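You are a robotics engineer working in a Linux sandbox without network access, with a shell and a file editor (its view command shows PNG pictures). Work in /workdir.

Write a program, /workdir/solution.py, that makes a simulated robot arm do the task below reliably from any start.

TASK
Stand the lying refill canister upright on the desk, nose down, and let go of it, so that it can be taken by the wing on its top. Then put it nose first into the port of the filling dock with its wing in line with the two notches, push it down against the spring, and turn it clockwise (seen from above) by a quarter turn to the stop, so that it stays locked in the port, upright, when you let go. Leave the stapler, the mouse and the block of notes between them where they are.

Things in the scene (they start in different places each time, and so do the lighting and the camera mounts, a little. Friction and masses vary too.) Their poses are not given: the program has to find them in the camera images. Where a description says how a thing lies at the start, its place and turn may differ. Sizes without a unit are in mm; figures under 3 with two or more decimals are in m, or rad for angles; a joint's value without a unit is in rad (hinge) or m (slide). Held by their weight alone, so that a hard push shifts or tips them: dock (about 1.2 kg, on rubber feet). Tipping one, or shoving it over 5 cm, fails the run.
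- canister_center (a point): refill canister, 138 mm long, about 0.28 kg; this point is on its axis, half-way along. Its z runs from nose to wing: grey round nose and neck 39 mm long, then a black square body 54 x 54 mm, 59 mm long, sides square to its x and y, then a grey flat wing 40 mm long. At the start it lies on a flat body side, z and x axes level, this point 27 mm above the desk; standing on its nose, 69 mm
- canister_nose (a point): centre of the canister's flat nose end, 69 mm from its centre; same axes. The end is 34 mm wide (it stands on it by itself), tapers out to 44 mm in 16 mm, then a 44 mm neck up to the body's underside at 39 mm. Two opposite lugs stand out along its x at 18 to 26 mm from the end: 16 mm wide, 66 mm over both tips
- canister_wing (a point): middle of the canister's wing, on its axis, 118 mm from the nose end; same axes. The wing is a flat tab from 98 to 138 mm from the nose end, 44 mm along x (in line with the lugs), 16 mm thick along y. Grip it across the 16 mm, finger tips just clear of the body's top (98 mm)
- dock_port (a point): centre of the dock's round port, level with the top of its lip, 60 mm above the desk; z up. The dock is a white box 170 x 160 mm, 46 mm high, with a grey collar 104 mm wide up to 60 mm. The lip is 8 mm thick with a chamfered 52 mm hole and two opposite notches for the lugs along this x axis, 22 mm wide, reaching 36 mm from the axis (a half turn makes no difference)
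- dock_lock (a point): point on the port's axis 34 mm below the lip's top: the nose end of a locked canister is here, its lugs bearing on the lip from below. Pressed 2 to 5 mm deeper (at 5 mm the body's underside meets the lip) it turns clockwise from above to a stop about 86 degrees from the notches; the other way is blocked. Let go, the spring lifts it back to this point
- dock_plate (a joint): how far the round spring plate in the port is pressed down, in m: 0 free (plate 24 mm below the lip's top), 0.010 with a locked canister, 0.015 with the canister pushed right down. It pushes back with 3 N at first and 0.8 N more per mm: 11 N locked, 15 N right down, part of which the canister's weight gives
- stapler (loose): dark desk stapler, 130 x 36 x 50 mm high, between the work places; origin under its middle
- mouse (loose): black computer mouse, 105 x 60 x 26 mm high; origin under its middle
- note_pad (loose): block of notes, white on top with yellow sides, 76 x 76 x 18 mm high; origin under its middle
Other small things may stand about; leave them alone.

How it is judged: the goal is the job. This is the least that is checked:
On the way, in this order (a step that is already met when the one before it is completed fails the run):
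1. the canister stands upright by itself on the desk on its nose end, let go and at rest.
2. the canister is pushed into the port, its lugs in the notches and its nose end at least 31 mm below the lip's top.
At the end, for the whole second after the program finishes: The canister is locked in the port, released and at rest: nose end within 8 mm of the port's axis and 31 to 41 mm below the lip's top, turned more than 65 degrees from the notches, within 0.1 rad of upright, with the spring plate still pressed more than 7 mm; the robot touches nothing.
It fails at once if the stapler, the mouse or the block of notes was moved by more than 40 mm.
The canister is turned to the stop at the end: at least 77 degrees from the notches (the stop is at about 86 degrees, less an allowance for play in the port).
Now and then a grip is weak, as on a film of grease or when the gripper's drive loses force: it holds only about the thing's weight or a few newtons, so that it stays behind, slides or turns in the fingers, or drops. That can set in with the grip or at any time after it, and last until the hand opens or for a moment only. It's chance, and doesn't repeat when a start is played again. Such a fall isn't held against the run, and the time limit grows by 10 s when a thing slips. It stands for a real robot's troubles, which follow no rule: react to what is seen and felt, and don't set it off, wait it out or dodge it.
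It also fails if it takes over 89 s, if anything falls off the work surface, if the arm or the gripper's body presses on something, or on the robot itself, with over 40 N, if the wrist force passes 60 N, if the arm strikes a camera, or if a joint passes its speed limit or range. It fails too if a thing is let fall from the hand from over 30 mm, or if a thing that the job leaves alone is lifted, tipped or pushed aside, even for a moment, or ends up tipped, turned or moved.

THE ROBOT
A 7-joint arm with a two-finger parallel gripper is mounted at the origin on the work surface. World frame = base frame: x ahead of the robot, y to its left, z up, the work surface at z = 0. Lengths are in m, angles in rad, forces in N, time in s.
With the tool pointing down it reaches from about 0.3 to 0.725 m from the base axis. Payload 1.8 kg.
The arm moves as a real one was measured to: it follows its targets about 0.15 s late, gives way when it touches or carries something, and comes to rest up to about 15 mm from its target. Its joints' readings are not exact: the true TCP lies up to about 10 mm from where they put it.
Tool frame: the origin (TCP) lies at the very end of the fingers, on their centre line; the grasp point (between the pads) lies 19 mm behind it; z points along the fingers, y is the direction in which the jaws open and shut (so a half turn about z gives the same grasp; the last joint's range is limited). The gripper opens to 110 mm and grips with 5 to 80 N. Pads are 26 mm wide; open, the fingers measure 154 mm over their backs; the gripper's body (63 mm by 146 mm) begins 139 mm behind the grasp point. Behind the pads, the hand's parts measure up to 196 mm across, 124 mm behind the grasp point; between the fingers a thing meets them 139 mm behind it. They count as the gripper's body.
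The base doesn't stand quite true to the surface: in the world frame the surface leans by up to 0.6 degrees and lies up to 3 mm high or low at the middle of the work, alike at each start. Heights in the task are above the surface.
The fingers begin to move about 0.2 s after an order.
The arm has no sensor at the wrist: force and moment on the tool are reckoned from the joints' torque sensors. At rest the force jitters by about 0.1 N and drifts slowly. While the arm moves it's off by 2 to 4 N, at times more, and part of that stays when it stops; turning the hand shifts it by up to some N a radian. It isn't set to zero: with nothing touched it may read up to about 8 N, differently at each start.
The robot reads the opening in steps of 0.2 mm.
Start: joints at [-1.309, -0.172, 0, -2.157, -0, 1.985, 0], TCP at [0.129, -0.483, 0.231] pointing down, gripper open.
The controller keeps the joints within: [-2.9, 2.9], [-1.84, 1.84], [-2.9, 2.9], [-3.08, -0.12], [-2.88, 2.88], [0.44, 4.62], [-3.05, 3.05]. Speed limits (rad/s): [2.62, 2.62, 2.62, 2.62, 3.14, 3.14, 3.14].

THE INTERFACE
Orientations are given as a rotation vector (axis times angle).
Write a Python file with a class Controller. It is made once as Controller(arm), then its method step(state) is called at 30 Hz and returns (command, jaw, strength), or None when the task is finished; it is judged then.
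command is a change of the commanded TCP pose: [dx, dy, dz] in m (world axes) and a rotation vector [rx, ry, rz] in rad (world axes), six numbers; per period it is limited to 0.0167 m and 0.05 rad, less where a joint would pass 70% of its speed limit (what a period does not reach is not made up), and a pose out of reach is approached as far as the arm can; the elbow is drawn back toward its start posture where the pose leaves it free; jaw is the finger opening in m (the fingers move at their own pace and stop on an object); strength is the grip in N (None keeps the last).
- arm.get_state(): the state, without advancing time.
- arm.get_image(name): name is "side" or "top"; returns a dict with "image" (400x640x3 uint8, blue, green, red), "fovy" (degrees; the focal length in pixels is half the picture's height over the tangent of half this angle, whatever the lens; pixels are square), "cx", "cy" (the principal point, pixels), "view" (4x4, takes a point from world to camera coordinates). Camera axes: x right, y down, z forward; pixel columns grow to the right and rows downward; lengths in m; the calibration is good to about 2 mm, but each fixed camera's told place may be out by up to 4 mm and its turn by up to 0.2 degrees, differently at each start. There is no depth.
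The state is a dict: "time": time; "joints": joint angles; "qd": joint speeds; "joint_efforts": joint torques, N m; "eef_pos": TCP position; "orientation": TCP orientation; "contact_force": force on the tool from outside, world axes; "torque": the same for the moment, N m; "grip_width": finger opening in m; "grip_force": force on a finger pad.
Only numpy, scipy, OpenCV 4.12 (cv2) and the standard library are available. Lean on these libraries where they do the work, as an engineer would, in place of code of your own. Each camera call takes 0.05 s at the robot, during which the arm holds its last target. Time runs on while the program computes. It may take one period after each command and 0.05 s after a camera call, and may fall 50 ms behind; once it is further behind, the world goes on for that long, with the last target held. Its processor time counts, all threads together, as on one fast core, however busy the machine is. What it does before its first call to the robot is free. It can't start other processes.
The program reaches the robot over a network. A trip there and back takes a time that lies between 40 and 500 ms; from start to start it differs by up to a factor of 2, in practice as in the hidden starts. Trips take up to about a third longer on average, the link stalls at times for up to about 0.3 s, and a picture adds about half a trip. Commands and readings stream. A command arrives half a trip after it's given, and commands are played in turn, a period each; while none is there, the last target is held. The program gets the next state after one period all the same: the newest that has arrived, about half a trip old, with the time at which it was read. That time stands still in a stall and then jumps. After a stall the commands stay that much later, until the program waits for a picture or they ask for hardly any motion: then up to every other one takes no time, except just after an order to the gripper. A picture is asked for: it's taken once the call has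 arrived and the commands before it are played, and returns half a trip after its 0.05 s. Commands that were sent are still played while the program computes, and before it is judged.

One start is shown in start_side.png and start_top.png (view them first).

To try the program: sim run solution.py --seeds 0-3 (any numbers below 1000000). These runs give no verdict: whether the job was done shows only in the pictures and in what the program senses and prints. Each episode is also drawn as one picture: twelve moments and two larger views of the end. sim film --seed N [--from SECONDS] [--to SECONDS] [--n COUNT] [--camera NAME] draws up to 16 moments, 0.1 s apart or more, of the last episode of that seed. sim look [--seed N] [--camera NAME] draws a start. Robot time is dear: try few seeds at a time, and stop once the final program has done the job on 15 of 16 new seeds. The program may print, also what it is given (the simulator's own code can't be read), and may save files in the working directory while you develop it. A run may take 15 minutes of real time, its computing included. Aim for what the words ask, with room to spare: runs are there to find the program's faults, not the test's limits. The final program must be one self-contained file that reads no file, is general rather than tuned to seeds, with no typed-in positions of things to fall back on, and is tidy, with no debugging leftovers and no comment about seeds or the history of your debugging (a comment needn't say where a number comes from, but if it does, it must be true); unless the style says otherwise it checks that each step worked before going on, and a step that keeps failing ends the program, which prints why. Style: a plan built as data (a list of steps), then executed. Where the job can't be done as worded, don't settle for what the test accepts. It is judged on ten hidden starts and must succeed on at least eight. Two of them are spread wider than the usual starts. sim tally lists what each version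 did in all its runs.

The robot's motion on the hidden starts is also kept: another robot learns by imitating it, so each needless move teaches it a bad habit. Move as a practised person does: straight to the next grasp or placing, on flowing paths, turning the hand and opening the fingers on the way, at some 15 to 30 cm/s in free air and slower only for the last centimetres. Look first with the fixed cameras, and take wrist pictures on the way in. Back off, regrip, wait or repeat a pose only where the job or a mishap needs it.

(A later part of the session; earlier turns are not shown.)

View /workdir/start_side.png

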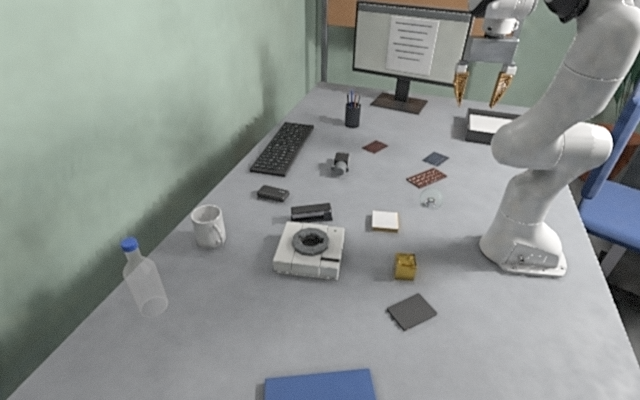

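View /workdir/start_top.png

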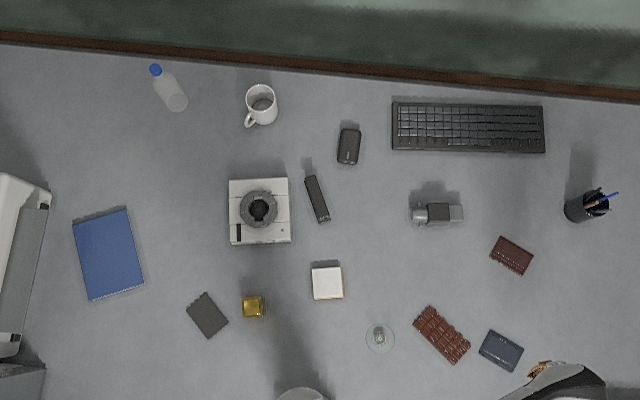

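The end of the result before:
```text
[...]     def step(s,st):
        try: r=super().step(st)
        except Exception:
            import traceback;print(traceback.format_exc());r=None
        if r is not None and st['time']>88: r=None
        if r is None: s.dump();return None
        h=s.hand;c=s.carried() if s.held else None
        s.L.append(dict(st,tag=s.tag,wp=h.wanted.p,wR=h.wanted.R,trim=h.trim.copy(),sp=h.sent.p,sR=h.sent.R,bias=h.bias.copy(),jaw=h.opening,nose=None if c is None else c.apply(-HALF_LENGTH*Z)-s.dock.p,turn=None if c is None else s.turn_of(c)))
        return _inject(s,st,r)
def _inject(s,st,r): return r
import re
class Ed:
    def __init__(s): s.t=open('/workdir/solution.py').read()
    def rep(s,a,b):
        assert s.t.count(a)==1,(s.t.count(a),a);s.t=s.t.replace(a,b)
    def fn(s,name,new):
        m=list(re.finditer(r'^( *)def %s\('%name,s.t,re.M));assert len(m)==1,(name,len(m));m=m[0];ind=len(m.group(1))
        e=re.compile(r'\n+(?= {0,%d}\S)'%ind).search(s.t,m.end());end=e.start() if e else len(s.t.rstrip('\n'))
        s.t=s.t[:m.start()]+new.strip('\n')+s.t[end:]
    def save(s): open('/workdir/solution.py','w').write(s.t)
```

```bash
cd /workdir && sed -n '1098,1160p' solution.py; cat dev/tr.py dev/dk.py dev/pv.py; sim tally; sim --help
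```

```text
                break
        if abs(tilt(self.canister) - np.pi / 2) > 0.3:
            axis = unit(np.cross(Z, self.canister.R[:, 2]))
            target = resting(self.canister.turned(axis, np.pi / 2 - tilt(self.canister)))
            if -(target @ self.held.inv()).R[2, 2] > np.cos(np.radians(66)):
                yield from self.set_down(self.swing(target))
        raise Mishap("it does not stay put in the fingers")

    def wing_grasp(self, canister):
        """The grasp on the wing that suits the arm best, for this move and for the turn in the port."""
        tip = canister.apply((BODY_TOP + TIP_CLEARANCE) * Z)
        routes = []
        for side, half_turn in product((1, -1), (0, np.pi)):
            grasp = tool_pose(tip, -Z, side * canister.R[:, 1])
            start = self.turn_of(canister) if self.is_in_port(canister) else 0.0
            to_tool = canister.inv() @ grasp
            routes.append([grasp] + [self.in_port(ON_PLATE, half_turn + a) @ to_tool for a in (start, STOP_ANGLE)])
        return routes[self.easiest(routes)][0]

    def let_go(self):
        """Open, rise and turn the hand upright over the wing, and see that the canister stays standing."""
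        hand = self.hand
        canister = Pose(flat(self.canister.apply(-HALF_LENGTH * Z)) + STANDING.p, righted(self.canister).R)
        self.held = None
        yield from hand.open(BODY_OPENING)
        hand.adopt()
        grasp = self.wing_grasp(canister)
        yield from hand.travel([Leg(hand.goal.towards(grasp, 0.06).at_height(0.12), 1.5 * NEAR),
                                Leg(hand.goal.towards(grasp, 0.4).at_height(0.155)),
                                Leg(grasp.at_height(0.155))])
        yield from hand.settle(0.008, 0.3)
        views = self.look(canister.p, ["side"])
        self.sight_hand(views, canister)
        score, seen = best_fit(views, [canister], grid(0.014, 0.002), ON_DESK * [1, 1, 1, 1, 1, 0.01])
        if score < FAIR_LIKENESS:
            raise Mishap("it does not stand where it was put")
        share = 1.0 if np.linalg.norm(seen.p - canister.p) > 0.01 else 0.4
        self.canister = self.stand = canister.towards(seen, share)

    def take_wing(self):
        hand, grasp = self.hand, self.wing_grasp(self.canister)
        legs = [Leg(grasp.shifted(0.012 * Z), NEAR, WING_OPENING), Leg(grasp, 1.5 * SLOW)]
        if np.linalg.norm(flat(hand.goal.p - grasp.p)) > 0.02:
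            legs[:0] = [Leg(pose, FAST, WING_OPENING) for pose in sweep(hand.goal, grasp.shifted(0.07 * Z))]
        yield from self.reach(legs)
        yield from hand.close()
        if abs(hand.width - 0.016) > 0.005:
            raise Mishap(f"the fingers shut to {hand.width * 1000:.0f} mm")
        self.hold(self.canister)
        self.bias_spread = np.diag(np.square([0.003, 0.003, 0.001]))

    def carry(self):
        hand, to_tool = self.hand, self.held.inv()
        hand.bias = hand.bias - DESK_LEAN @ (self.dock.p - self.canister.p) * Z
        routes = [[self.in_port(-0.020, half_turn + a) @ to_tool for a in (0, STOP_ANGLE)] for half_turn in (0, np.pi)]
        hover = routes[self.easiest(routes)][0]
        start, high = hand.goal, hover.p[2] + 0.02
        yield from hand.travel([Leg(start.at_height(max(start.p[2], high - 0.03)), 0.2),
                                Leg(start.towards(hover, 0.12).at_height(high)),
                                Leg(start.towards(hover, 0.92).at_height(high)),
                                Leg(hover, NEAR)], self.keep_hold)
        hand.servo[2] = 0
        yield from hand.settle(0.02, 0.4)
import sys;sys.path.insert(0,'/workdir')
from common import *;from solution import *
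np.set_printoptions(precision=1,suppress=True,linewidth=220)
L,P=pickle.load(open(f'../data/run{sys.argv[1]}.pkl','rb'));n=int(sys.argv[2]);tags=sys.argv[3:]
for i,l in enumerate(L):
    if (not tags or l['tag'] in tags) and (i%n==0 or i==len(L)-1 or L[i+1]['tag']!=l['tag']):
        e=Pose(l['wp'],l['wR']).twist_to(Pose(l['eef_pos'],rot(l['orientation'],1)))
        print('%5.2f %-9s'%(l['time'],l['tag']),((l['eef_pos']+l['bias'])*1e3),'e',e[:3]*1e3,np.degrees(e[3:]),'F',l['contact_force'],'T %.2f'%l['torque'][2],'w %.1f %.0f'%(l['grip_width']*1e3,l['grip_force']),*(('n',l['nose']*1e3,'%.1f'%np.degrees(l['turn'])) if l['nose'] is not None and l['tag'] in('insert','turn','leave') else ()))
import sys;sys.path.insert(0,'/workdir')
from common import *;from solution import *
for s in sys.argv[1:]:
  L,P=pickle.load(open(f'../data/run{s}.pkl','rb'))
  D=Pose(*P[1]['dock']);sh=P[1]['anchors'][0][1];p=P[-1]
  v=View(p['side'],sh);v.blockers=[(CANISTER,D.shifted(.035*Z))];d=refine([v],DOCK,match_dock(v,yawed(D,range(-40,13,2)),grid(.015,.002)))
  T=[l for l in L if l['tag'] in('turn','leave')];I=[l for l in L if l['tag']=='insert'];t0=T[0]['torque'][2] if T else 0
  n=[l['nose'] for l in I if l['nose'][2]<-.016]
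  print(s,'dock moved',(D.twist_to(d)[:2]*1e3).round(1),np.degrees(D.twist_to(d)[5]).round(1),'peakT %.2f'%max([l['torque'][2]-t0 for l in T]+[0]),'midT %.2f'%max([l['torque'][2]-t0 for l in T if l['turn'] and l['turn']<1.2]+[0]),'maxturn %.1f'%np.degrees(max([l['turn'] or 0 for l in T]+[0])),'nose@16',(n[0][:2]*1e3).round(1) if n else '','bottom',(I[-1]['nose']*1e3).round(1) if I else '', 'Flat',(I[-1]['contact_force']-I[0]['contact_force']).round(1) if I else '','dock',D.p[:2].round(2))
import sys;sys.path.insert(0,'/workdir')
from common import *;from solution import *
ims=[]
for s in sys.argv[1:]:
  L,P=pickle.load(open(f'../data/run{s}.pkl','rb'))
  for p in P[1:]:
    if not p['fits']: continue
    sc,pp,R=p['fits'][-1] if p['tag']!='search' or 'top' not in p else max(p['fits'],key=lambda f:f[0]);C=Pose(pp,R)
    for n in('top','side'):
        if n not in p: continue
        sh=min(p['anchors'],key=lambda a:np.linalg.norm(a[0]-pp))[1]*(n=='side');v=View(p[n],sh);v.blockers=[(DOCK,Pose(*p['dock']))]
        im,M=crop(p[n],pp-sh+[0,0,.01],38,4)
        for u in v.edges(CANISTER,C)[1][::2]: cv2.circle(im,tuple(int(round(a)) for a in M@[*u,1]),1,(0,0,255),-1)
        cv2.putText(im,'%s %s %.2f'%(s,p['tag'],sc),(5,20),0,.6,(0,255,255),2);ims.append(im)
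ims+=[ims[0]*0]*(-len(ims)%6)
cv2.imwrite('../pics/m0.png',np.vstack([np.hstack(ims[i:i+6]) for i in range(0,len(ims),6)]))
version 1, dev/grab.py: 2 runs, on seeds 0-1; peak wrist force 0 N, highest fall 0 mm, largest shift of a thing to be left alone 0 mm
version 2, dev/grab.py: 16 runs, on seeds 0-15; peak wrist force 0 N, highest fall 0 mm, largest shift of a thing to be left alone 0 mm
version 3, dev/exp1.py: 1 runs, on seeds 3; peak wrist force 22 N, highest fall 0 mm, largest shift of a thing to be left alone 0 mm
version 4, dev/logged.py: 2 runs, on seeds 3-4; peak wrist force 9 N, highest fall 1 mm, largest shift of a thing to be left alone 0 mm
version 5, dev/logged.py: 2 runs, on seeds 3-4; peak wrist force 24 N, highest fall 11 mm, largest shift of a thing to be left alone 0 mm
version 6, dev/logged.py: 6 runs, on seeds 0-5; peak wrist force 21 N, highest fall 0 mm, largest shift of a thing to be left alone 0 mm
version 7, dev/logged.py: 4 runs, on seeds 0-1,5-6; peak wrist force 27 N, highest fall 0 mm, largest shift of a thing to be left alone 0 mm
The program as it stands hasn't run.
usage: sim [-h] {run,look,film,tally} ...

positional arguments:
  {run,look,film,tally}

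options:
  -h, --help            show this help message and exit
```

```bash
cd /workdir/dev && python3 tr.py 6 3 take_wing turn leave; python3 tr.py 0 4 take_wing carry insert leave
```

```text
11.97 take_wing [ 538.3 -157.5  153.6] e [ 2.8  4.3 -4.4] [0.4 0.2 0.1] F [-5.2  3.9  0.7] T -1.13 w 90.0 0
12.08 take_wing [ 538.1 -158.1  153.8] e [ 2.7  3.8 -2.6] [0.4 0.2 0. ] F [-5.5  3.8  1.1] T -1.17 w 90.0 0
12.18 take_wing [ 537.8 -159.1  153.9] e [3.  2.9 2.7] [0.3 0.2 0.1] F [-5.2  3.3  0.1] T -1.05 w 90.0 0
12.22 take_wing [ 537.6 -160.   154.2] e [ 3.8  2.1 12.4] [0.1 0.2 0.2] F [-5.6  3.5  0.6] T -1.13 w 88.3 0
12.38 take_wing [ 535.4 -161.6  153.2] e [ 2.7  0.8 22.6] [-0.1  0.3  0.3] F [-5.4  2.5  3. ] T -0.95 w 50.4 0
12.47 take_wing [ 533.9 -162.1  149.5] e [ 2.1  0.4 29.1] [-0.1  0.3  0.3] F [-5.   3.3  2. ] T -1.01 w 46.5 0
12.57 take_wing [ 533.3 -162.   147. ] e [ 2.   0.6 34.4] [-0.1  0.3  0.3] F [-3.3  3.2  3.3] T -0.81 w 46.1 0
12.68 take_wing [ 532.  -161.7  140.5] e [ 0.9  0.9 32.7] [-0.2  0.2  0.3] F [-4.1  2.6  0.9] T -0.83 w 46.1 0
12.78 take_wing [ 530.  -161.9  130.3] e [-1.1  0.7 24.7] [-0.2  0.2  0.4] F [-3.5  3.2  0.7] T -0.84 w 46.1 0
12.88 take_wing [ 528.6 -161.1  116.9] e [-2.5  1.5 11.9] [-0.   0.2  0.4] F [-5.3  5.9  0.2] T -1.35 w 46.1 0
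12.97 take_wing [ 528.7 -160.8  108.3] e [-2.4  1.8  3.3] [0.1 0.1 0.3] F [-4.1  4.4  0.1] T -1.04 w 46.1 0
13.08 take_wing [ 529.7 -160.9  103. ] e [-1.4  1.7 -2. ] [0.1 0.  0.3] F [-4.7  3.2 -1.3] T -1.03 w 46.1 0
13.18 take_wing [ 530.5 -161.1  101.8] e [-0.6  1.5 -3.2] [ 0.2 -0.1  0.3] F [-4.1  3.7 -0.8] T -0.97 w 46.1 0
13.28 take_wing [ 531.1 -161.2  101.9] e [-0.   1.4 -3.1] [ 0.2 -0.2  0.2] F [-4.1  3.2 -0.1] T -0.90 w 46.1 0
13.38 take_wing [ 531.4 -161.4  101.9] e [ 0.2  1.2 -3.1] [ 0.2 -0.2  0.2] F [-4.   3.3 -0.2] T -0.92 w 46.1 0
13.48 take_wing [ 531.4 -161.4  101.9] e [ 0.2  1.2 -3.1] [ 0.2 -0.2  0.2] F [-4.   3.3 -0.4] T -0.91 w 46.1 0
13.57 take_wing [ 531.5 -161.5  102. ] e [ 0.4  1.1 -3. ] [ 0.2 -0.2  0.2] F [-4.3  2.6 -0.4] T -0.82 w 46.1 0
13.68 take_wing [ 532.3 -162.2  102.8] e [ 1.2  0.4 -2.2] [ 0.1 -0.3  0.3] F [-4.3  2.6  0.5] T -0.85 w 34.4 0
13.78 take_wing [ 532.8 -163.5  103.7] e [ 1.7 -0.9 -1.3] [-0.1 -0.3  0.3] F [-3.6  3.7 -2.8] T -0.94 w 13.9 50
13.81 take_wing [ 532.3 -163.5  103.5] e [ 1.2 -0.9 -1.5] [-0.2 -0.2  0.3] F [-4.   3.  -3.1] T -0.93 w 13.9 50
18.95 turn      [539.2 139.1 123.8] e [-0.2 -0.1 28.4] [ 0.  -0.4  0.2] F [-8.8  2.8 20.4] T -1.02 w 13.9 50 n [  0.7  -0.2 -39.9] 0.0
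19.32 turn      [539.3 139.2 123.6] e [-0.1  0.1 27.9] [-0.  -0.5  2. ] F [-9.5  3.  25.1] T -1.01 w 13.9 50 n [  0.7  -0.2 -39.9] 0.0
19.43 turn      [539.3 139.1 123.6] e [-0.1  0.3 27.6] [-0.  -0.5  4.3] F [-9.5  3.2 25.1] T -0.97 w 13.9 50 n [  0.7  -0.2 -39.9] 0.0
19.52 turn      [539.3 139.  123.6] e [ 0.   0.5 27.2] [-0.1 -0.5  7.1] F [-9.7  4.3 25.3] T -0.95 w 13.9 50 n [  0.7  -0.4 -39.9] 0.1
19.62 turn      [539.5 139.  123.6] e [ 0.4  1.  27. ] [-0.1 -0.5  9.8] F [-7.5  4.3 22.4] T -0.84 w 13.9 50 n [  1.   -0.3 -39.8] 0.9
19.73 turn      [540.3 138.8 123.6] e [ 1.3  1.3 26.6] [-0.1 -0.6 12.2] F [-7.5  4.3 22.6] T -0.85 w 13.9 50 n [  2.1  -0.2 -39.9] 2.9
19.82 turn      [541.3 138.6 123.6] e [ 2.6  1.7 26.3] [-0.2 -0.7 14.8] F [-6.9  5.1 23.1] T -0.95 w 13.9 50 n [  3.4  -0.1 -39.9] 5.7
19.93 turn      [541.7 138.1 123.6] e [ 3.4  1.7 25.9] [-0.2 -0.8 17.1] F [-7.7  6.2 23.4] T -1.01 w 13.9 50 n [  4.   -0.3 -40. ] 9.1
20.02 turn      [541.9 137.6 123.6] e [ 3.9  1.9 25.6] [-0.2 -0.8 18.5] F [-10.1   6.1  25.1] T -1.08 w 13.9 50 n [  4.3  -0.3 -39.9] 13.4
20.12 turn      [542.  137.2 123.6] e [ 4.4  2.  25.3] [-0.3 -0.8 19.2] F [-10.3   5.4  26.1] T -0.95 w 13.9 50 n [  4.7  -0.2 -39.9] 18.5
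20.15 turn      [542.  137.  123.6] e [ 4.8  2.2 25. ] [-0.3 -0.8 21.8] F [-10.4   6.6  26.6] T -1.10 w 13.9 50 n [  4.8  -0.2 -39.9] 19.8
20.15 turn      [542.  137.  123.6] e [ 4.8  2.2 24.7] [-0.3 -0.8 22. ] F [-10.4   6.6  26.6] T -1.10 w 13.9 50 n [  4.8  -0.2 -39.9] 19.8
20.43 turn      [541.3 135.7 123.6] e [ 4.3  1.  24.4] [-0.3 -0.8 11.7] F [-11.9   5.1  26.4] T -0.86 w 14.0 50 n [  5.   -0.5 -39.9] 31.6
20.52 turn      [541.3 135.5 123.6] e [ 4.6  1.  24.1] [-0.4 -0.8 13.2] F [-12.4   4.1  26.4] T -0.63 w 14.0 50 n [  5.1  -0.6 -39.9] 33.5
20.62 turn      [541.  135.2 123.6] e [ 4.8  1.1 23.7] [-0.4 -0.8 15.4] F [-10.7   3.3  25.5] T -0.48 w 14.0 50 n [  5.1  -0.6 -39.9] 36.6
20.73 turn      [540.9 135.2 123.6] e [ 5.3  1.4 23.4] [-0.5 -0.8 19.5] F [-10.6   4.9  24.5] T -0.72 w 14.0 50 n [  5.1  -0.5 -39.9] 38.2
20.82 turn      [540.8 135.  123.6] e [ 5.9  1.5 23.1] [-0.5 -0.8 23.9] F [-10.6   5.7  24.8] T -0.81 w 14.0 50 n [  5.1  -0.6 -39.9] 39.6
20.93 turn      [540.6 134.9 123.6] e [ 6.3  1.6 22.8] [-0.5 -0.8 27.1] F [-11.    5.3  23.4] T -0.67 w 14.0 50 n [  5.2  -0.5 -39.9] 42.1
21.02 turn      [540.1 134.7 123.6] e [ 6.5  1.6 22.5] [-0.6 -0.8 28.8] F [-11.7   4.9  23.9] T -0.51 w 14.0 50 n [  5.1  -0.4 -39.9] 46.1
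21.12 turn      [539.4 134.5 123.6] e [ 6.4  1.4 22.2] [-0.6 -0.7 28.3] F [-8.4  4.3 23.8] T -0.44 w 14.0 50 n [  4.8  -0.3 -39.9] 51.2
21.23 turn      [538.8 134.1 123.6] e [ 6.2  1.1 21.9] [-0.6 -0.7 26.1] F [-8.9  5.6 23.5] T -0.64 w 14.0 50 n [  4.9  -0.4 -39.9] 56.7
21.32 turn      [538.4 133.7 123.7] e [ 6.1  0.7 21.6] [-0.6 -0.8 22.8] F [-8.   4.7 23.2] T -0.52 w 14.0 50 n [  5.1  -0.6 -39.8] 62.4
21.43 turn      [537.9 133.3 123.7] e [ 5.8  0.2 21.3] [-0.6 -0.8 19. ] F [-10.4   4.8  25.2] T -0.31 w 14.0 50 n [  5.3  -0.9 -39.8] 68.0
21.52 turn      [537.3 133.  123.8] e [ 5.4 -0.1 21.1] [-0.6 -0.8 15.4] F [-9.7  5.6 23.9] T -0.43 w 14.0 50 n [  5.3  -1.2 -39.7] 73.0
21.62 turn      [536.9 132.8 123.8] e [ 5.1 -0.3 20.8] [-0.6 -0.8 12.7] F [-7.1  5.9 22.8] T -0.70 w 14.0 50 n [  5.3  -1.3 -39.7] 77.1
21.73 turn      [536.5 132.6 123.8] e [ 4.9 -0.5 20.4] [-0.6 -0.8 11.1] F [-8.7  4.6 23.6] T -0.22 w 14.0 50 n [  5.4  -1.4 -39.7] 80.2
21.82 turn      [536.1 132.9 123.8] e [ 4.6 -0.3 20.1] [-0.6 -0.8 10.4] F [-7.7  5.  22.1] T -0.23 w 14.0 50 n [  5.1  -1.2 -39.6] 82.3
21.93 turn      [535.4 133.1 123.9] e [ 4.2 -0.1 19.9] [-0.6 -0.7 10.2] F [-9.   5.7 22. ] T -0.17 w 14.0 50 n [  4.5  -0.9 -39.6] 84.0
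22.02 turn      [534.8 133.3 123.9] e [ 3.7  0.1 19.6] [-0.5 -0.6 10.1] F [-8.5  5.5 21.3] T -0.21 w 14.0 50 n [  3.9  -0.7 -39.5] 85.5
22.09 turn      [534.4 133.4 123.9] e [ 3.4  0.2 19.4] [-0.5 -0.6 10.1] F [-9.8  7.4 21.8] T -0.29 w 14.2 50 n [  3.5  -0.6 -39.5] 86.4
22.12 leave     [534.2 133.5 124. ] e [ 3.2  0.3 18.5] [-0.5 -0.5  9.2] F [-10.1   6.   22.3] T -0.06 w 14.2 50 n [  3.4  -0.5 -39.5] 86.9
22.23 leave     [533.9 133.6 124. ] e [3.  0.3 7.7] [-0.5 -0.6  3.5] F [-9.3  5.5 22.6] T 0.18 w 14.2 50 n [  3.3  -0.4 -39.5] 88.2
22.32 leave     [533.9 133.6 124. ] e [ 2.9  0.4 -3.1] [-0.5 -0.6 -2. ] F [-9.8  6.  21.8] T 0.41 w 14.3 51 n [  3.4  -0.4 -39.5] 89.3
22.43 leave     [533.8 133.7 124. ] e [ 2.9  0.4 -3.9] [-0.5 -0.6 -3.3] F [-9.2  4.5 20.9] T 0.77 w 14.5 51
22.52 leave     [533.8 133.6 124. ] e [ 2.8  0.4 -3.9] [-0.5 -0.6 -3.9] F [-5.1  5.3 15. ] T 0.62 w 14.5 51
22.62 leave     [534.  133.7 124.4] e [ 3.   0.5 -3.5] [-0.4 -0.6 -3.3] F [-4.4  5.7  3.8] T 0.33 w 14.3 50
22.73 leave     [534.5 133.9 126.8] e [ 3.6  0.6 -1.2] [-0.4 -0.7 -1.2] F [-5.6  6.1  5. ] T -0.21 w 14.2 50
22.83 leave     [533.8 133.6 129.2] e [2.8 0.4 1.3] [-0.4 -0.7 -0.1] F [-2.5  6.4  3. ] T -0.50 w 13.9 50
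22.93 leave     [533.7 133.4 129. ] e [-0.  0. -0.] [ 0.  0. -0.] F [-2.1  4.8  1. ] T -0.42 w 33.4 0
23.02 leave     [533.6 133.1 128.4] e [-0.1 -0.2 -2. ] [-0.   0.1  0. ] F [-1.9  4.5  1.4] T -0.40 w 44.4 0
23.12 leave     [533.4 133.1 128. ] e [-0.3 -0.3 -8.8] [-0.   0.1  0. ] F [-1.5  4.5  0.9] T -0.40 w 45.8 0
23.23 leave     [533.4 133.1 127.9] e [ -0.4  -0.3 -22.5] [-0.   0.1  0. ] F [-1.4  4.3  1.6] T -0.39 w 46.1 0
23.33 leave     [533.4 133.1 127.9] e [ -0.3  -0.3 -40.7] [-0.   0.1  0. ] F [-1.6  4.1  1.4] T -0.33 w 46.1 0
23.43 leave     [533.3 133.  128. ] e [ -0.4  -0.3 -57.1] [-0.   0.1  0. ] F [-1.6  4.3  1. ] T -0.36 w 46.1 0
23.52 leave     [531.4 132.5 131.6] e [ -2.3  -0.9 -63.5] [-0.2  0.7  0. ] F [-2.   3.3 -2.1] T -0.24 w 46.1 0
23.62 leave     [531.8 132.5 143.4] e [ -1.9  -0.8 -55.1] [-0.2  0.9  0. ] F [-1.2  3.1  0.7] T -0.27 w 46.1 0
23.73 leave     [532.7 132.8 162.5] e [ -1.   -0.6 -36.5] [-0.2  0.8 -0. ] F [-2.7  4.5 -0.9] T -0.25 w 46.1 0
12.41 take_wing [485.3 -87.6 159.3] e [-2.1  4.   0.1] [ 0.1 -0.3  0.4] F [-2.4  3.5 -6. ] T 0.20 w 90.0 0
12.54 take_wing [485.3 -88.3 159. ] e [-2.1  3.4  2.7] [ 0.1 -0.3  0.3] F [-1.2  3.5 -5.8] T 0.18 w 90.0 0
12.68 take_wing [486.3 -88.9 158.5] e [-1.2  3.  12. ] [ 0.  -0.2  0.2] F [-1.6  3.8 -5.5] T 0.17 w 85.2 0
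12.81 take_wing [488.6 -90.3 154.5] e [ 1.   2.  22.8] [-0.  -0.1  0.1] F [ 0.   4.7 -5. ] T 0.15 w 50.4 0
12.94 take_wing [489.3 -91.4 143.9] e [ 1.7  1.2 25.7] [-0.1  0.1 -0.1] F [-0.7  1.8 -4.3] T 0.09 w 46.2 0
13.07 take_wing [488.7 -92.  127.6] e [ 1.   0.7 18.2] [-0.1  0.3 -0.2] F [ 0.1  3.7 -4.3] T 0.11 w 46.1 0
13.21 take_wing [488.2 -92.5 112.3] e [0.6 0.2 6.7] [-0.1  0.4 -0.2] F [-1.1  2.1 -6.1] T 0.10 w 46.1 0
13.34 take_wing [488.7 -93.  103.2] e [ 1.  -0.2 -1.8] [-0.1  0.4 -0.2] F [-3.6  2.3 -5.6] T 0.19 w 46.1 0
13.47 take_wing [490.1 -93.2 101.5] e [ 2.5 -0.4 -3.5] [-0.1  0.2 -0.2] F [-4.2  3.3 -2.8] T 0.22 w 46.1 1
13.61 take_wing [490.2 -93.4 101.6] e [ 2.6 -0.7 -3.4] [-0.1  0.1 -0.2] F [-3.8  3.5 -3.3] T 0.22 w 46.1 1
13.74 take_wing [490.2 -93.3 102.2] e [ 2.5 -0.6 -2.8] [-0.1  0.1 -0.2] F [-2.3  2.9 -5.8] T 0.19 w 46.1 0
13.88 take_wing [489.1 -92.8 104. ] e [ 1.5 -0.1 -1. ] [-0.  -0.1 -0.1] F [-1.3  5.3 -7.4] T 0.22 w 13.9 51
13.94 take_wing [488.  -92.1 104.4] e [ 0.3  0.6 -0.6] [ 0.1 -0.1 -0.1] F [-4.1  3.9 -7.8] T 0.26 w 13.9 50
14.01 carry     [486.5 -91.8 101.8] e [-0.7  0.2 -0.4] [0. 0. 0.] F [-2.6  4.2 -7.8] T 0.21 w 13.9 50
14.14 carry     [485.3 -91.5 101.3] e [-1.9  0.4 -5.6] [0.  0.1 0. ] F [-2.3  4.1 -8.1] T 0.24 w 13.9 50
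14.28 carry     [485.7 -91.6 102.1] e [ -1.5   0.4 -21.3] [0. 0. 0.] F [-2.6  3.9 -8.5] T 0.22 w 13.9 50
14.41 carry     [487.2 -91.6 107.6] e [ -0.1  -0.5 -40.9] [ 0.  -0.1  0. ] F [-1.3  2.3 -9.8] T 0.09 w 13.9 50
14.54 carry     [490.6 -91.9 124.6] e [  2.7  -9.8 -48.7] [ 0.1 -0.2  0.1] F [ -2.7   2.7 -11.1] T 0.20 w 13.9 50
14.68 carry     [492.5 -92.4 151.9] e [  2.9 -34.1 -40.9] [-0.2 -0.3  0.2] F [ -0.1   3.4 -10.2] T 0.18 w 13.9 50
14.81 carry     [492.4 -82.8 180.5] e [  0.5 -58.3 -21.9] [-0.2 -0.4  0. ] F [-1.2  0.5 -5.9] T 0.14 w 13.9 50
14.94 carry     [492.4 -56.7 201.6] e [ -2.1 -68.9  -2.7] [-0.2 -0.5 -0.1] F [-1.3  1.4 -7.5] T 0.14 w 13.9 50
15.07 carry     [493.3 -16.9 210.5] e [ -3.8 -66.4   6.2] [ 0.1 -0.5  0. ] F [-1.8  1.3 -5.9] T 0.10 w 13.9 50
15.21 carry     [493.8  22.7 209.8] e [ -5.8 -64.    5.4] [ 0.1 -0.3  0.1] F [-1.7  1.8 -6.3] T 0.09 w 13.9 50
15.34 carry     [495.3  59.2 206.5] e [ -6.9 -64.7   2.1] [ 0.1 -0.   0.1] F [ -1.7   2.3 -10.2] T 0.13 w 13.9 50
15.47 carry     [498.6  95.6 205.1] e [ -6.3 -65.6   0.7] [0.1 0.  0.1] F [-2.7  1.5 -8.2] T 0.16 w 13.9 50
15.61 carry     [501.5 133.1 205.5] e [ -5.9 -65.3   1.1] [ 0.2 -0.2  0.1] F [-0.   3.5 -7.2] T 0.12 w 13.9 50
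15.74 carry     [503.2 171.4 206.1] e [ -6.7 -62.3   2.5] [ 0.4 -0.3  0. ] F [-1.7  2.4 -8.1] T 0.14 w 13.9 50
15.88 carry     [505.3 206.9 206.3] e [ -6.4 -53.3   6.6] [ 0.1 -0.5  0.2] F [-1.8  3.7 -8.3] T 0.19 w 13.9 50
16.01 carry     [507.6 240.8 205.4] e [ -5.3 -35.5  12.9] [-0.  -0.6  0.3] F [-2.   3.8 -6.7] T 0.16 w 13.9 50
16.14 carry     [510.1 266.9 200.8] e [ -3.4 -18.5  14.3] [-0.  -0.5  0.4] F [-2.1  3.5 -7.8] T 0.13 w 13.9 50
16.27 carry     [512.1 280.5 192. ] e [-1.6 -7.9  7.6] [-0.2 -0.1  0.3] F [-1.2  3.8 -7.5] T 0.13 w 13.9 50
16.40 carry     [514.7 286.6 184.6] e [ 0.9 -2.1  0.2] [-0.2  0.1  0.3] F [-2.7  2.6 -9.1] T 0.14 w 13.9 50
16.51 carry     [516.2 288.5 181.8] e [ 2.4 -0.2 -2.6] [-0.3  0.2  0.2] F [-0.1  3.6 -9.6] T 0.09 w 13.9 50
16.54 insert    [516.4 283.2 181.8] e [ 2.8 -0.2 -2.4] [-0.3  0.2  0.2] F [-0.1  3.3 -9.2] T 0.09 w 13.9 50 n [ 2.6 -5.  18.7] -0.1
16.91 insert    [518.2 283.2 183. ] e [ 3.1 -3.1  2.5] [-0.3 -0.   0.1] F [-1.3  3.1 -9.4] T 0.14 w 13.9 50 n [ 2.5 -5.  18.6] -0.1
17.04 insert    [518.  283.4 182.9] e [ 2.3 -4.2  9.1] [-0.3 -0.   0.1] F [-1.4  2.9 -8.9] T 0.14 w 13.9 50 n [ 2.4 -4.8 18.6] -0.1
17.18 insert    [517.2 284.8 181.3] e [ 1.5 -2.8 14.1] [-0.4  0.   0.1] F [-1.4  2.9 -7.8] T 0.12 w 13.9 50 n [ 1.4 -3.5 16.9] -0.1
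17.31 insert    [515.4 286.7 173.7] e [-0.3 -0.9 13.2] [-0.3  0.1  0.1] F [-2.1  2.6 -7.9] T 0.14 w 13.9 50 n [-0.4 -1.4  9.4] -0.1
17.44 insert    [513.6 287.5 164.8] e [-2.1 -0.1 10.7] [-0.   0.3 -0.1] F [-2.2  0.5 -8.6] T 0.08 w 13.9 50 n [-2.7 -0.1  0.4] 0.1
17.57 insert    [513.6 287.6 158.1] e [-2.1 -0.  10.2] [ 0.1  0.3 -0.2] F [ -2.3   1.4 -10.4] T 0.13 w 13.9 50 n [-2.7  0.2 -6.2] 0.2
17.70 insert    [514.  287.6 152.7] e [-1.7 -0.  11.2] [ 0.2  0.2 -0.2] F [-2.8  3.1 -9.2] T 0.17 w 13.9 50 n [ -2.1   0.3 -11.6] 0.2
17.84 insert    [514.2 287.8 146.4] e [-1.5  0.2 11.5] [ 0.2  0.2 -0.2] F [-2.5  4.5 -8. ] T 0.23 w 13.9 50 n [ -1.8   0.6 -18. ] 0.2
17.98 insert    [515.5 287.3 144.8] e [-0.2 -0.3 16.6] [ 0.2  0.  -0.3] F [-2.   2.3 -0.2] T 0.19 w 13.9 50 n [ -0.2   0.1 -19.5] 0.3
18.11 insert    [516.2 287.  144.2] e [ 0.5 -0.6 21.3] [ 0.2 -0.1 -0.3] F [-1.2  1.6  5.7] T 0.21 w 13.9 50 n [  0.7  -0.2 -20.2] 0.3
18.40 insert    [513.5 291.8 142.9] e [ 0.  0. -0.] [-0. -0.  0.] F [-2.  -0.9 12. ] T 0.20 w 14.0 50 n [ -1.4   4.5 -18.1] 0.5
18.53 insert    [513.7 292.1 143.9] e [ 0.2  0.4 -0.2] [ 0.  -0.1  0. ] F [-3.4  0.9  0.2] T 0.17 w 14.0 50 n [ -1.    4.9 -17.2] 0.4
18.67 insert    [513.5 292.5 144.2] e [-0.   0.8 -4.4] [ 0.  -0.1  0.1] F [-2.2  2.5 -9.5] T 0.15 w 13.9 50 n [ -1.3   5.2 -16.9] 0.4
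18.79 insert    [513.7 291.8 144.1] e [ 0.2  0.1 -9.3] [-0.  -0.1  0. ] F [-1.8  3.1 -9.5] T 0.18 w 13.9 50 n [ -1.    4.5 -17. ] 0.4
18.93 insert    [514.1 291.3 146.3] e [ 0.6 -0.4 -8.6] [-0.1 -0.1 -0. ] F [-0.4  2.  -9.8] T 0.07 w 13.9 50 n [ -0.8   3.9 -14.7] 0.5
19.07 insert    [514.8 291.6 151.7] e [ 1.   0.5 -2.4] [-0.1 -0.2 -0.1] F [-0.3  1.5 -8.9] T 0.06 w 13.9 50 n [ 0.1  4.2 -9.3] 0.5
19.20 insert    [514.5 291.6 154.8] e [-0.9  3.4  5.2] [ 0.1 -0.4 -0.4] F [-1.1  3.5 -8.6] T 0.15 w 13.9 50 n [-0.3  4.2 -6.2] 0.5
19.32 insert    [514.  290.8 154.5] e [-1.7  3.2 10.3] [ 0.1 -0.4 -0.3] F [-1.8  3.6 -8.9] T 0.15 w 13.9 50 n [-1.   3.3 -6.5] 0.3
19.47 insert    [514.2 287.3 149.7] e [-1.5 -0.4 12. ] [-0.1  0.1 -0.1] F [-0.7  3.4 -7.5] T 0.13 w 13.9 50 n [ -1.6  -0.6 -11.4] 0.1
19.60 insert    [515.5 287.9 142.3] e [-0.2  0.3 11.2] [ 0.1  0.3 -0.1] F [ 0.1  4.9 -7. ] T 0.13 w 13.9 50 n [ -0.6   0.4 -18.7] 0.0
19.73 insert    [515.6 288.3 136. ] e [-0.   0.7 11.5] [ 0.1  0.2 -0. ] F [-2.1  3.2 -0.5] T 0.15 w 13.9 50 n [ -0.4   0.9 -25.1] 0.0
19.87 insert    [515.4 288.3 134. ] e [-0.3  0.7 15.7] [0.1 0.1 0. ] F [-2.7  2.4  0.7] T 0.16 w 13.9 50 n [ -0.5   0.9 -27. ] -0.0
20.00 insert    [515.2 288.2 130.8] e [-0.5  0.6 17.5] [ 0.1 -0.1  0. ] F [-2.8  3.   3.7] T 0.18 w 13.9 50 n [ -0.4   0.9 -30.2] -0.0
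20.13 insert    [515.1 288.1 127.3] e [-0.6  0.5 17.8] [ 0.2 -0.2  0. ] F [-3.2  3.5  5.9] T 0.19 w 13.9 50 n [ -0.2   0.8 -33.7] -0.0
20.27 insert    [515.1 288.1 124.8] e [-0.6  0.5 17.9] [ 0.2 -0.3  0. ] F [-4.1  1.8  9.4] T 0.16 w 13.9 50 n [ -0.1   0.8 -36.3] -0.0
20.37 insert    [515.1 288.1 124.7] e [-0.6  0.5 18.4] [ 0.2 -0.3  0. ] F [-4.5  1.  10.8] T 0.13 w 13.9 50 n [ -0.1   0.8 -36.4] -0.0
23.23 leave     [513.4 292.3 125.4] e [0.9 5.  4.1] [ 0.6 -0.4  2.5] F [-2.6  0.7 12. ] T 1.15 w 14.5 51 n [  0.3   6.4 -35.6] 89.5
23.37 leave     [513.5 292.4 125.5] e [ 0.9  5.  -3.9] [ 0.6 -0.3 -1.8] F [-1.5  1.   8.4] T 1.31 w 14.5 51 n [  0.4   6.4 -35.5] 90.3
23.50 leave     [513.6 292.5 125.9] e [ 1.   5.2 -3.5] [ 0.6 -0.4 -1.1] F [ 1.6  1.9 -1.2] T 0.80 w 14.3 50
23.63 leave     [513.8 292.7 127. ] e [ 1.3  5.4 -2.4] [ 0.7 -0.5  0. ] F [ 0.7 -0.1 -0.5] T 0.50 w 14.2 50
23.77 leave     [514.2 292.7 127.7] e [ 0.  0. -0.] [ 0. -0.  0.] F [ 3.   1.3 -1.9] T 0.13 w 35.5 2
23.90 leave     [514.3 292.7 127.8] e [ 0.   0.  -2.8] [ 0. -0.  0.] F [ 2.6  1.6 -2.6] T 0.15 w 45.3 2
24.03 leave     [514.3 292.7 127.8] e [  0.    0.  -16.1] [ 0. -0.  0.] F [ 2.6  1.4 -3. ] T 0.16 w 45.9 2
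24.06 leave     [514.3 292.7 127.8] e [  0.    0.  -39.6] [ 0. -0. -0.] F [ 2.7  1.5 -3.2] T 0.14 w 45.9 2
24.29 leave     [510.6 290.5 137.4] e [ -3.7  -2.2 -50.6] [-0.5  1.1 -0. ] F [ 4.8  0.8 -5.6] T 0.17 w 46.1 0
24.43 leave     [510.  289.9 141.9] e [ -4.3  -2.8 -54.8] [-0.5  1.2 -0. ] F [ 4.8  0.3 -4.7] T 0.14 w 46.1 0
24.57 leave     [510.1 289.4 147.8] e [ -4.1  -3.3 -50. ] [-0.7  1.2  0.1] F [ 4.4  3.5 -7.4] T 0.26 w 46.1 0
```

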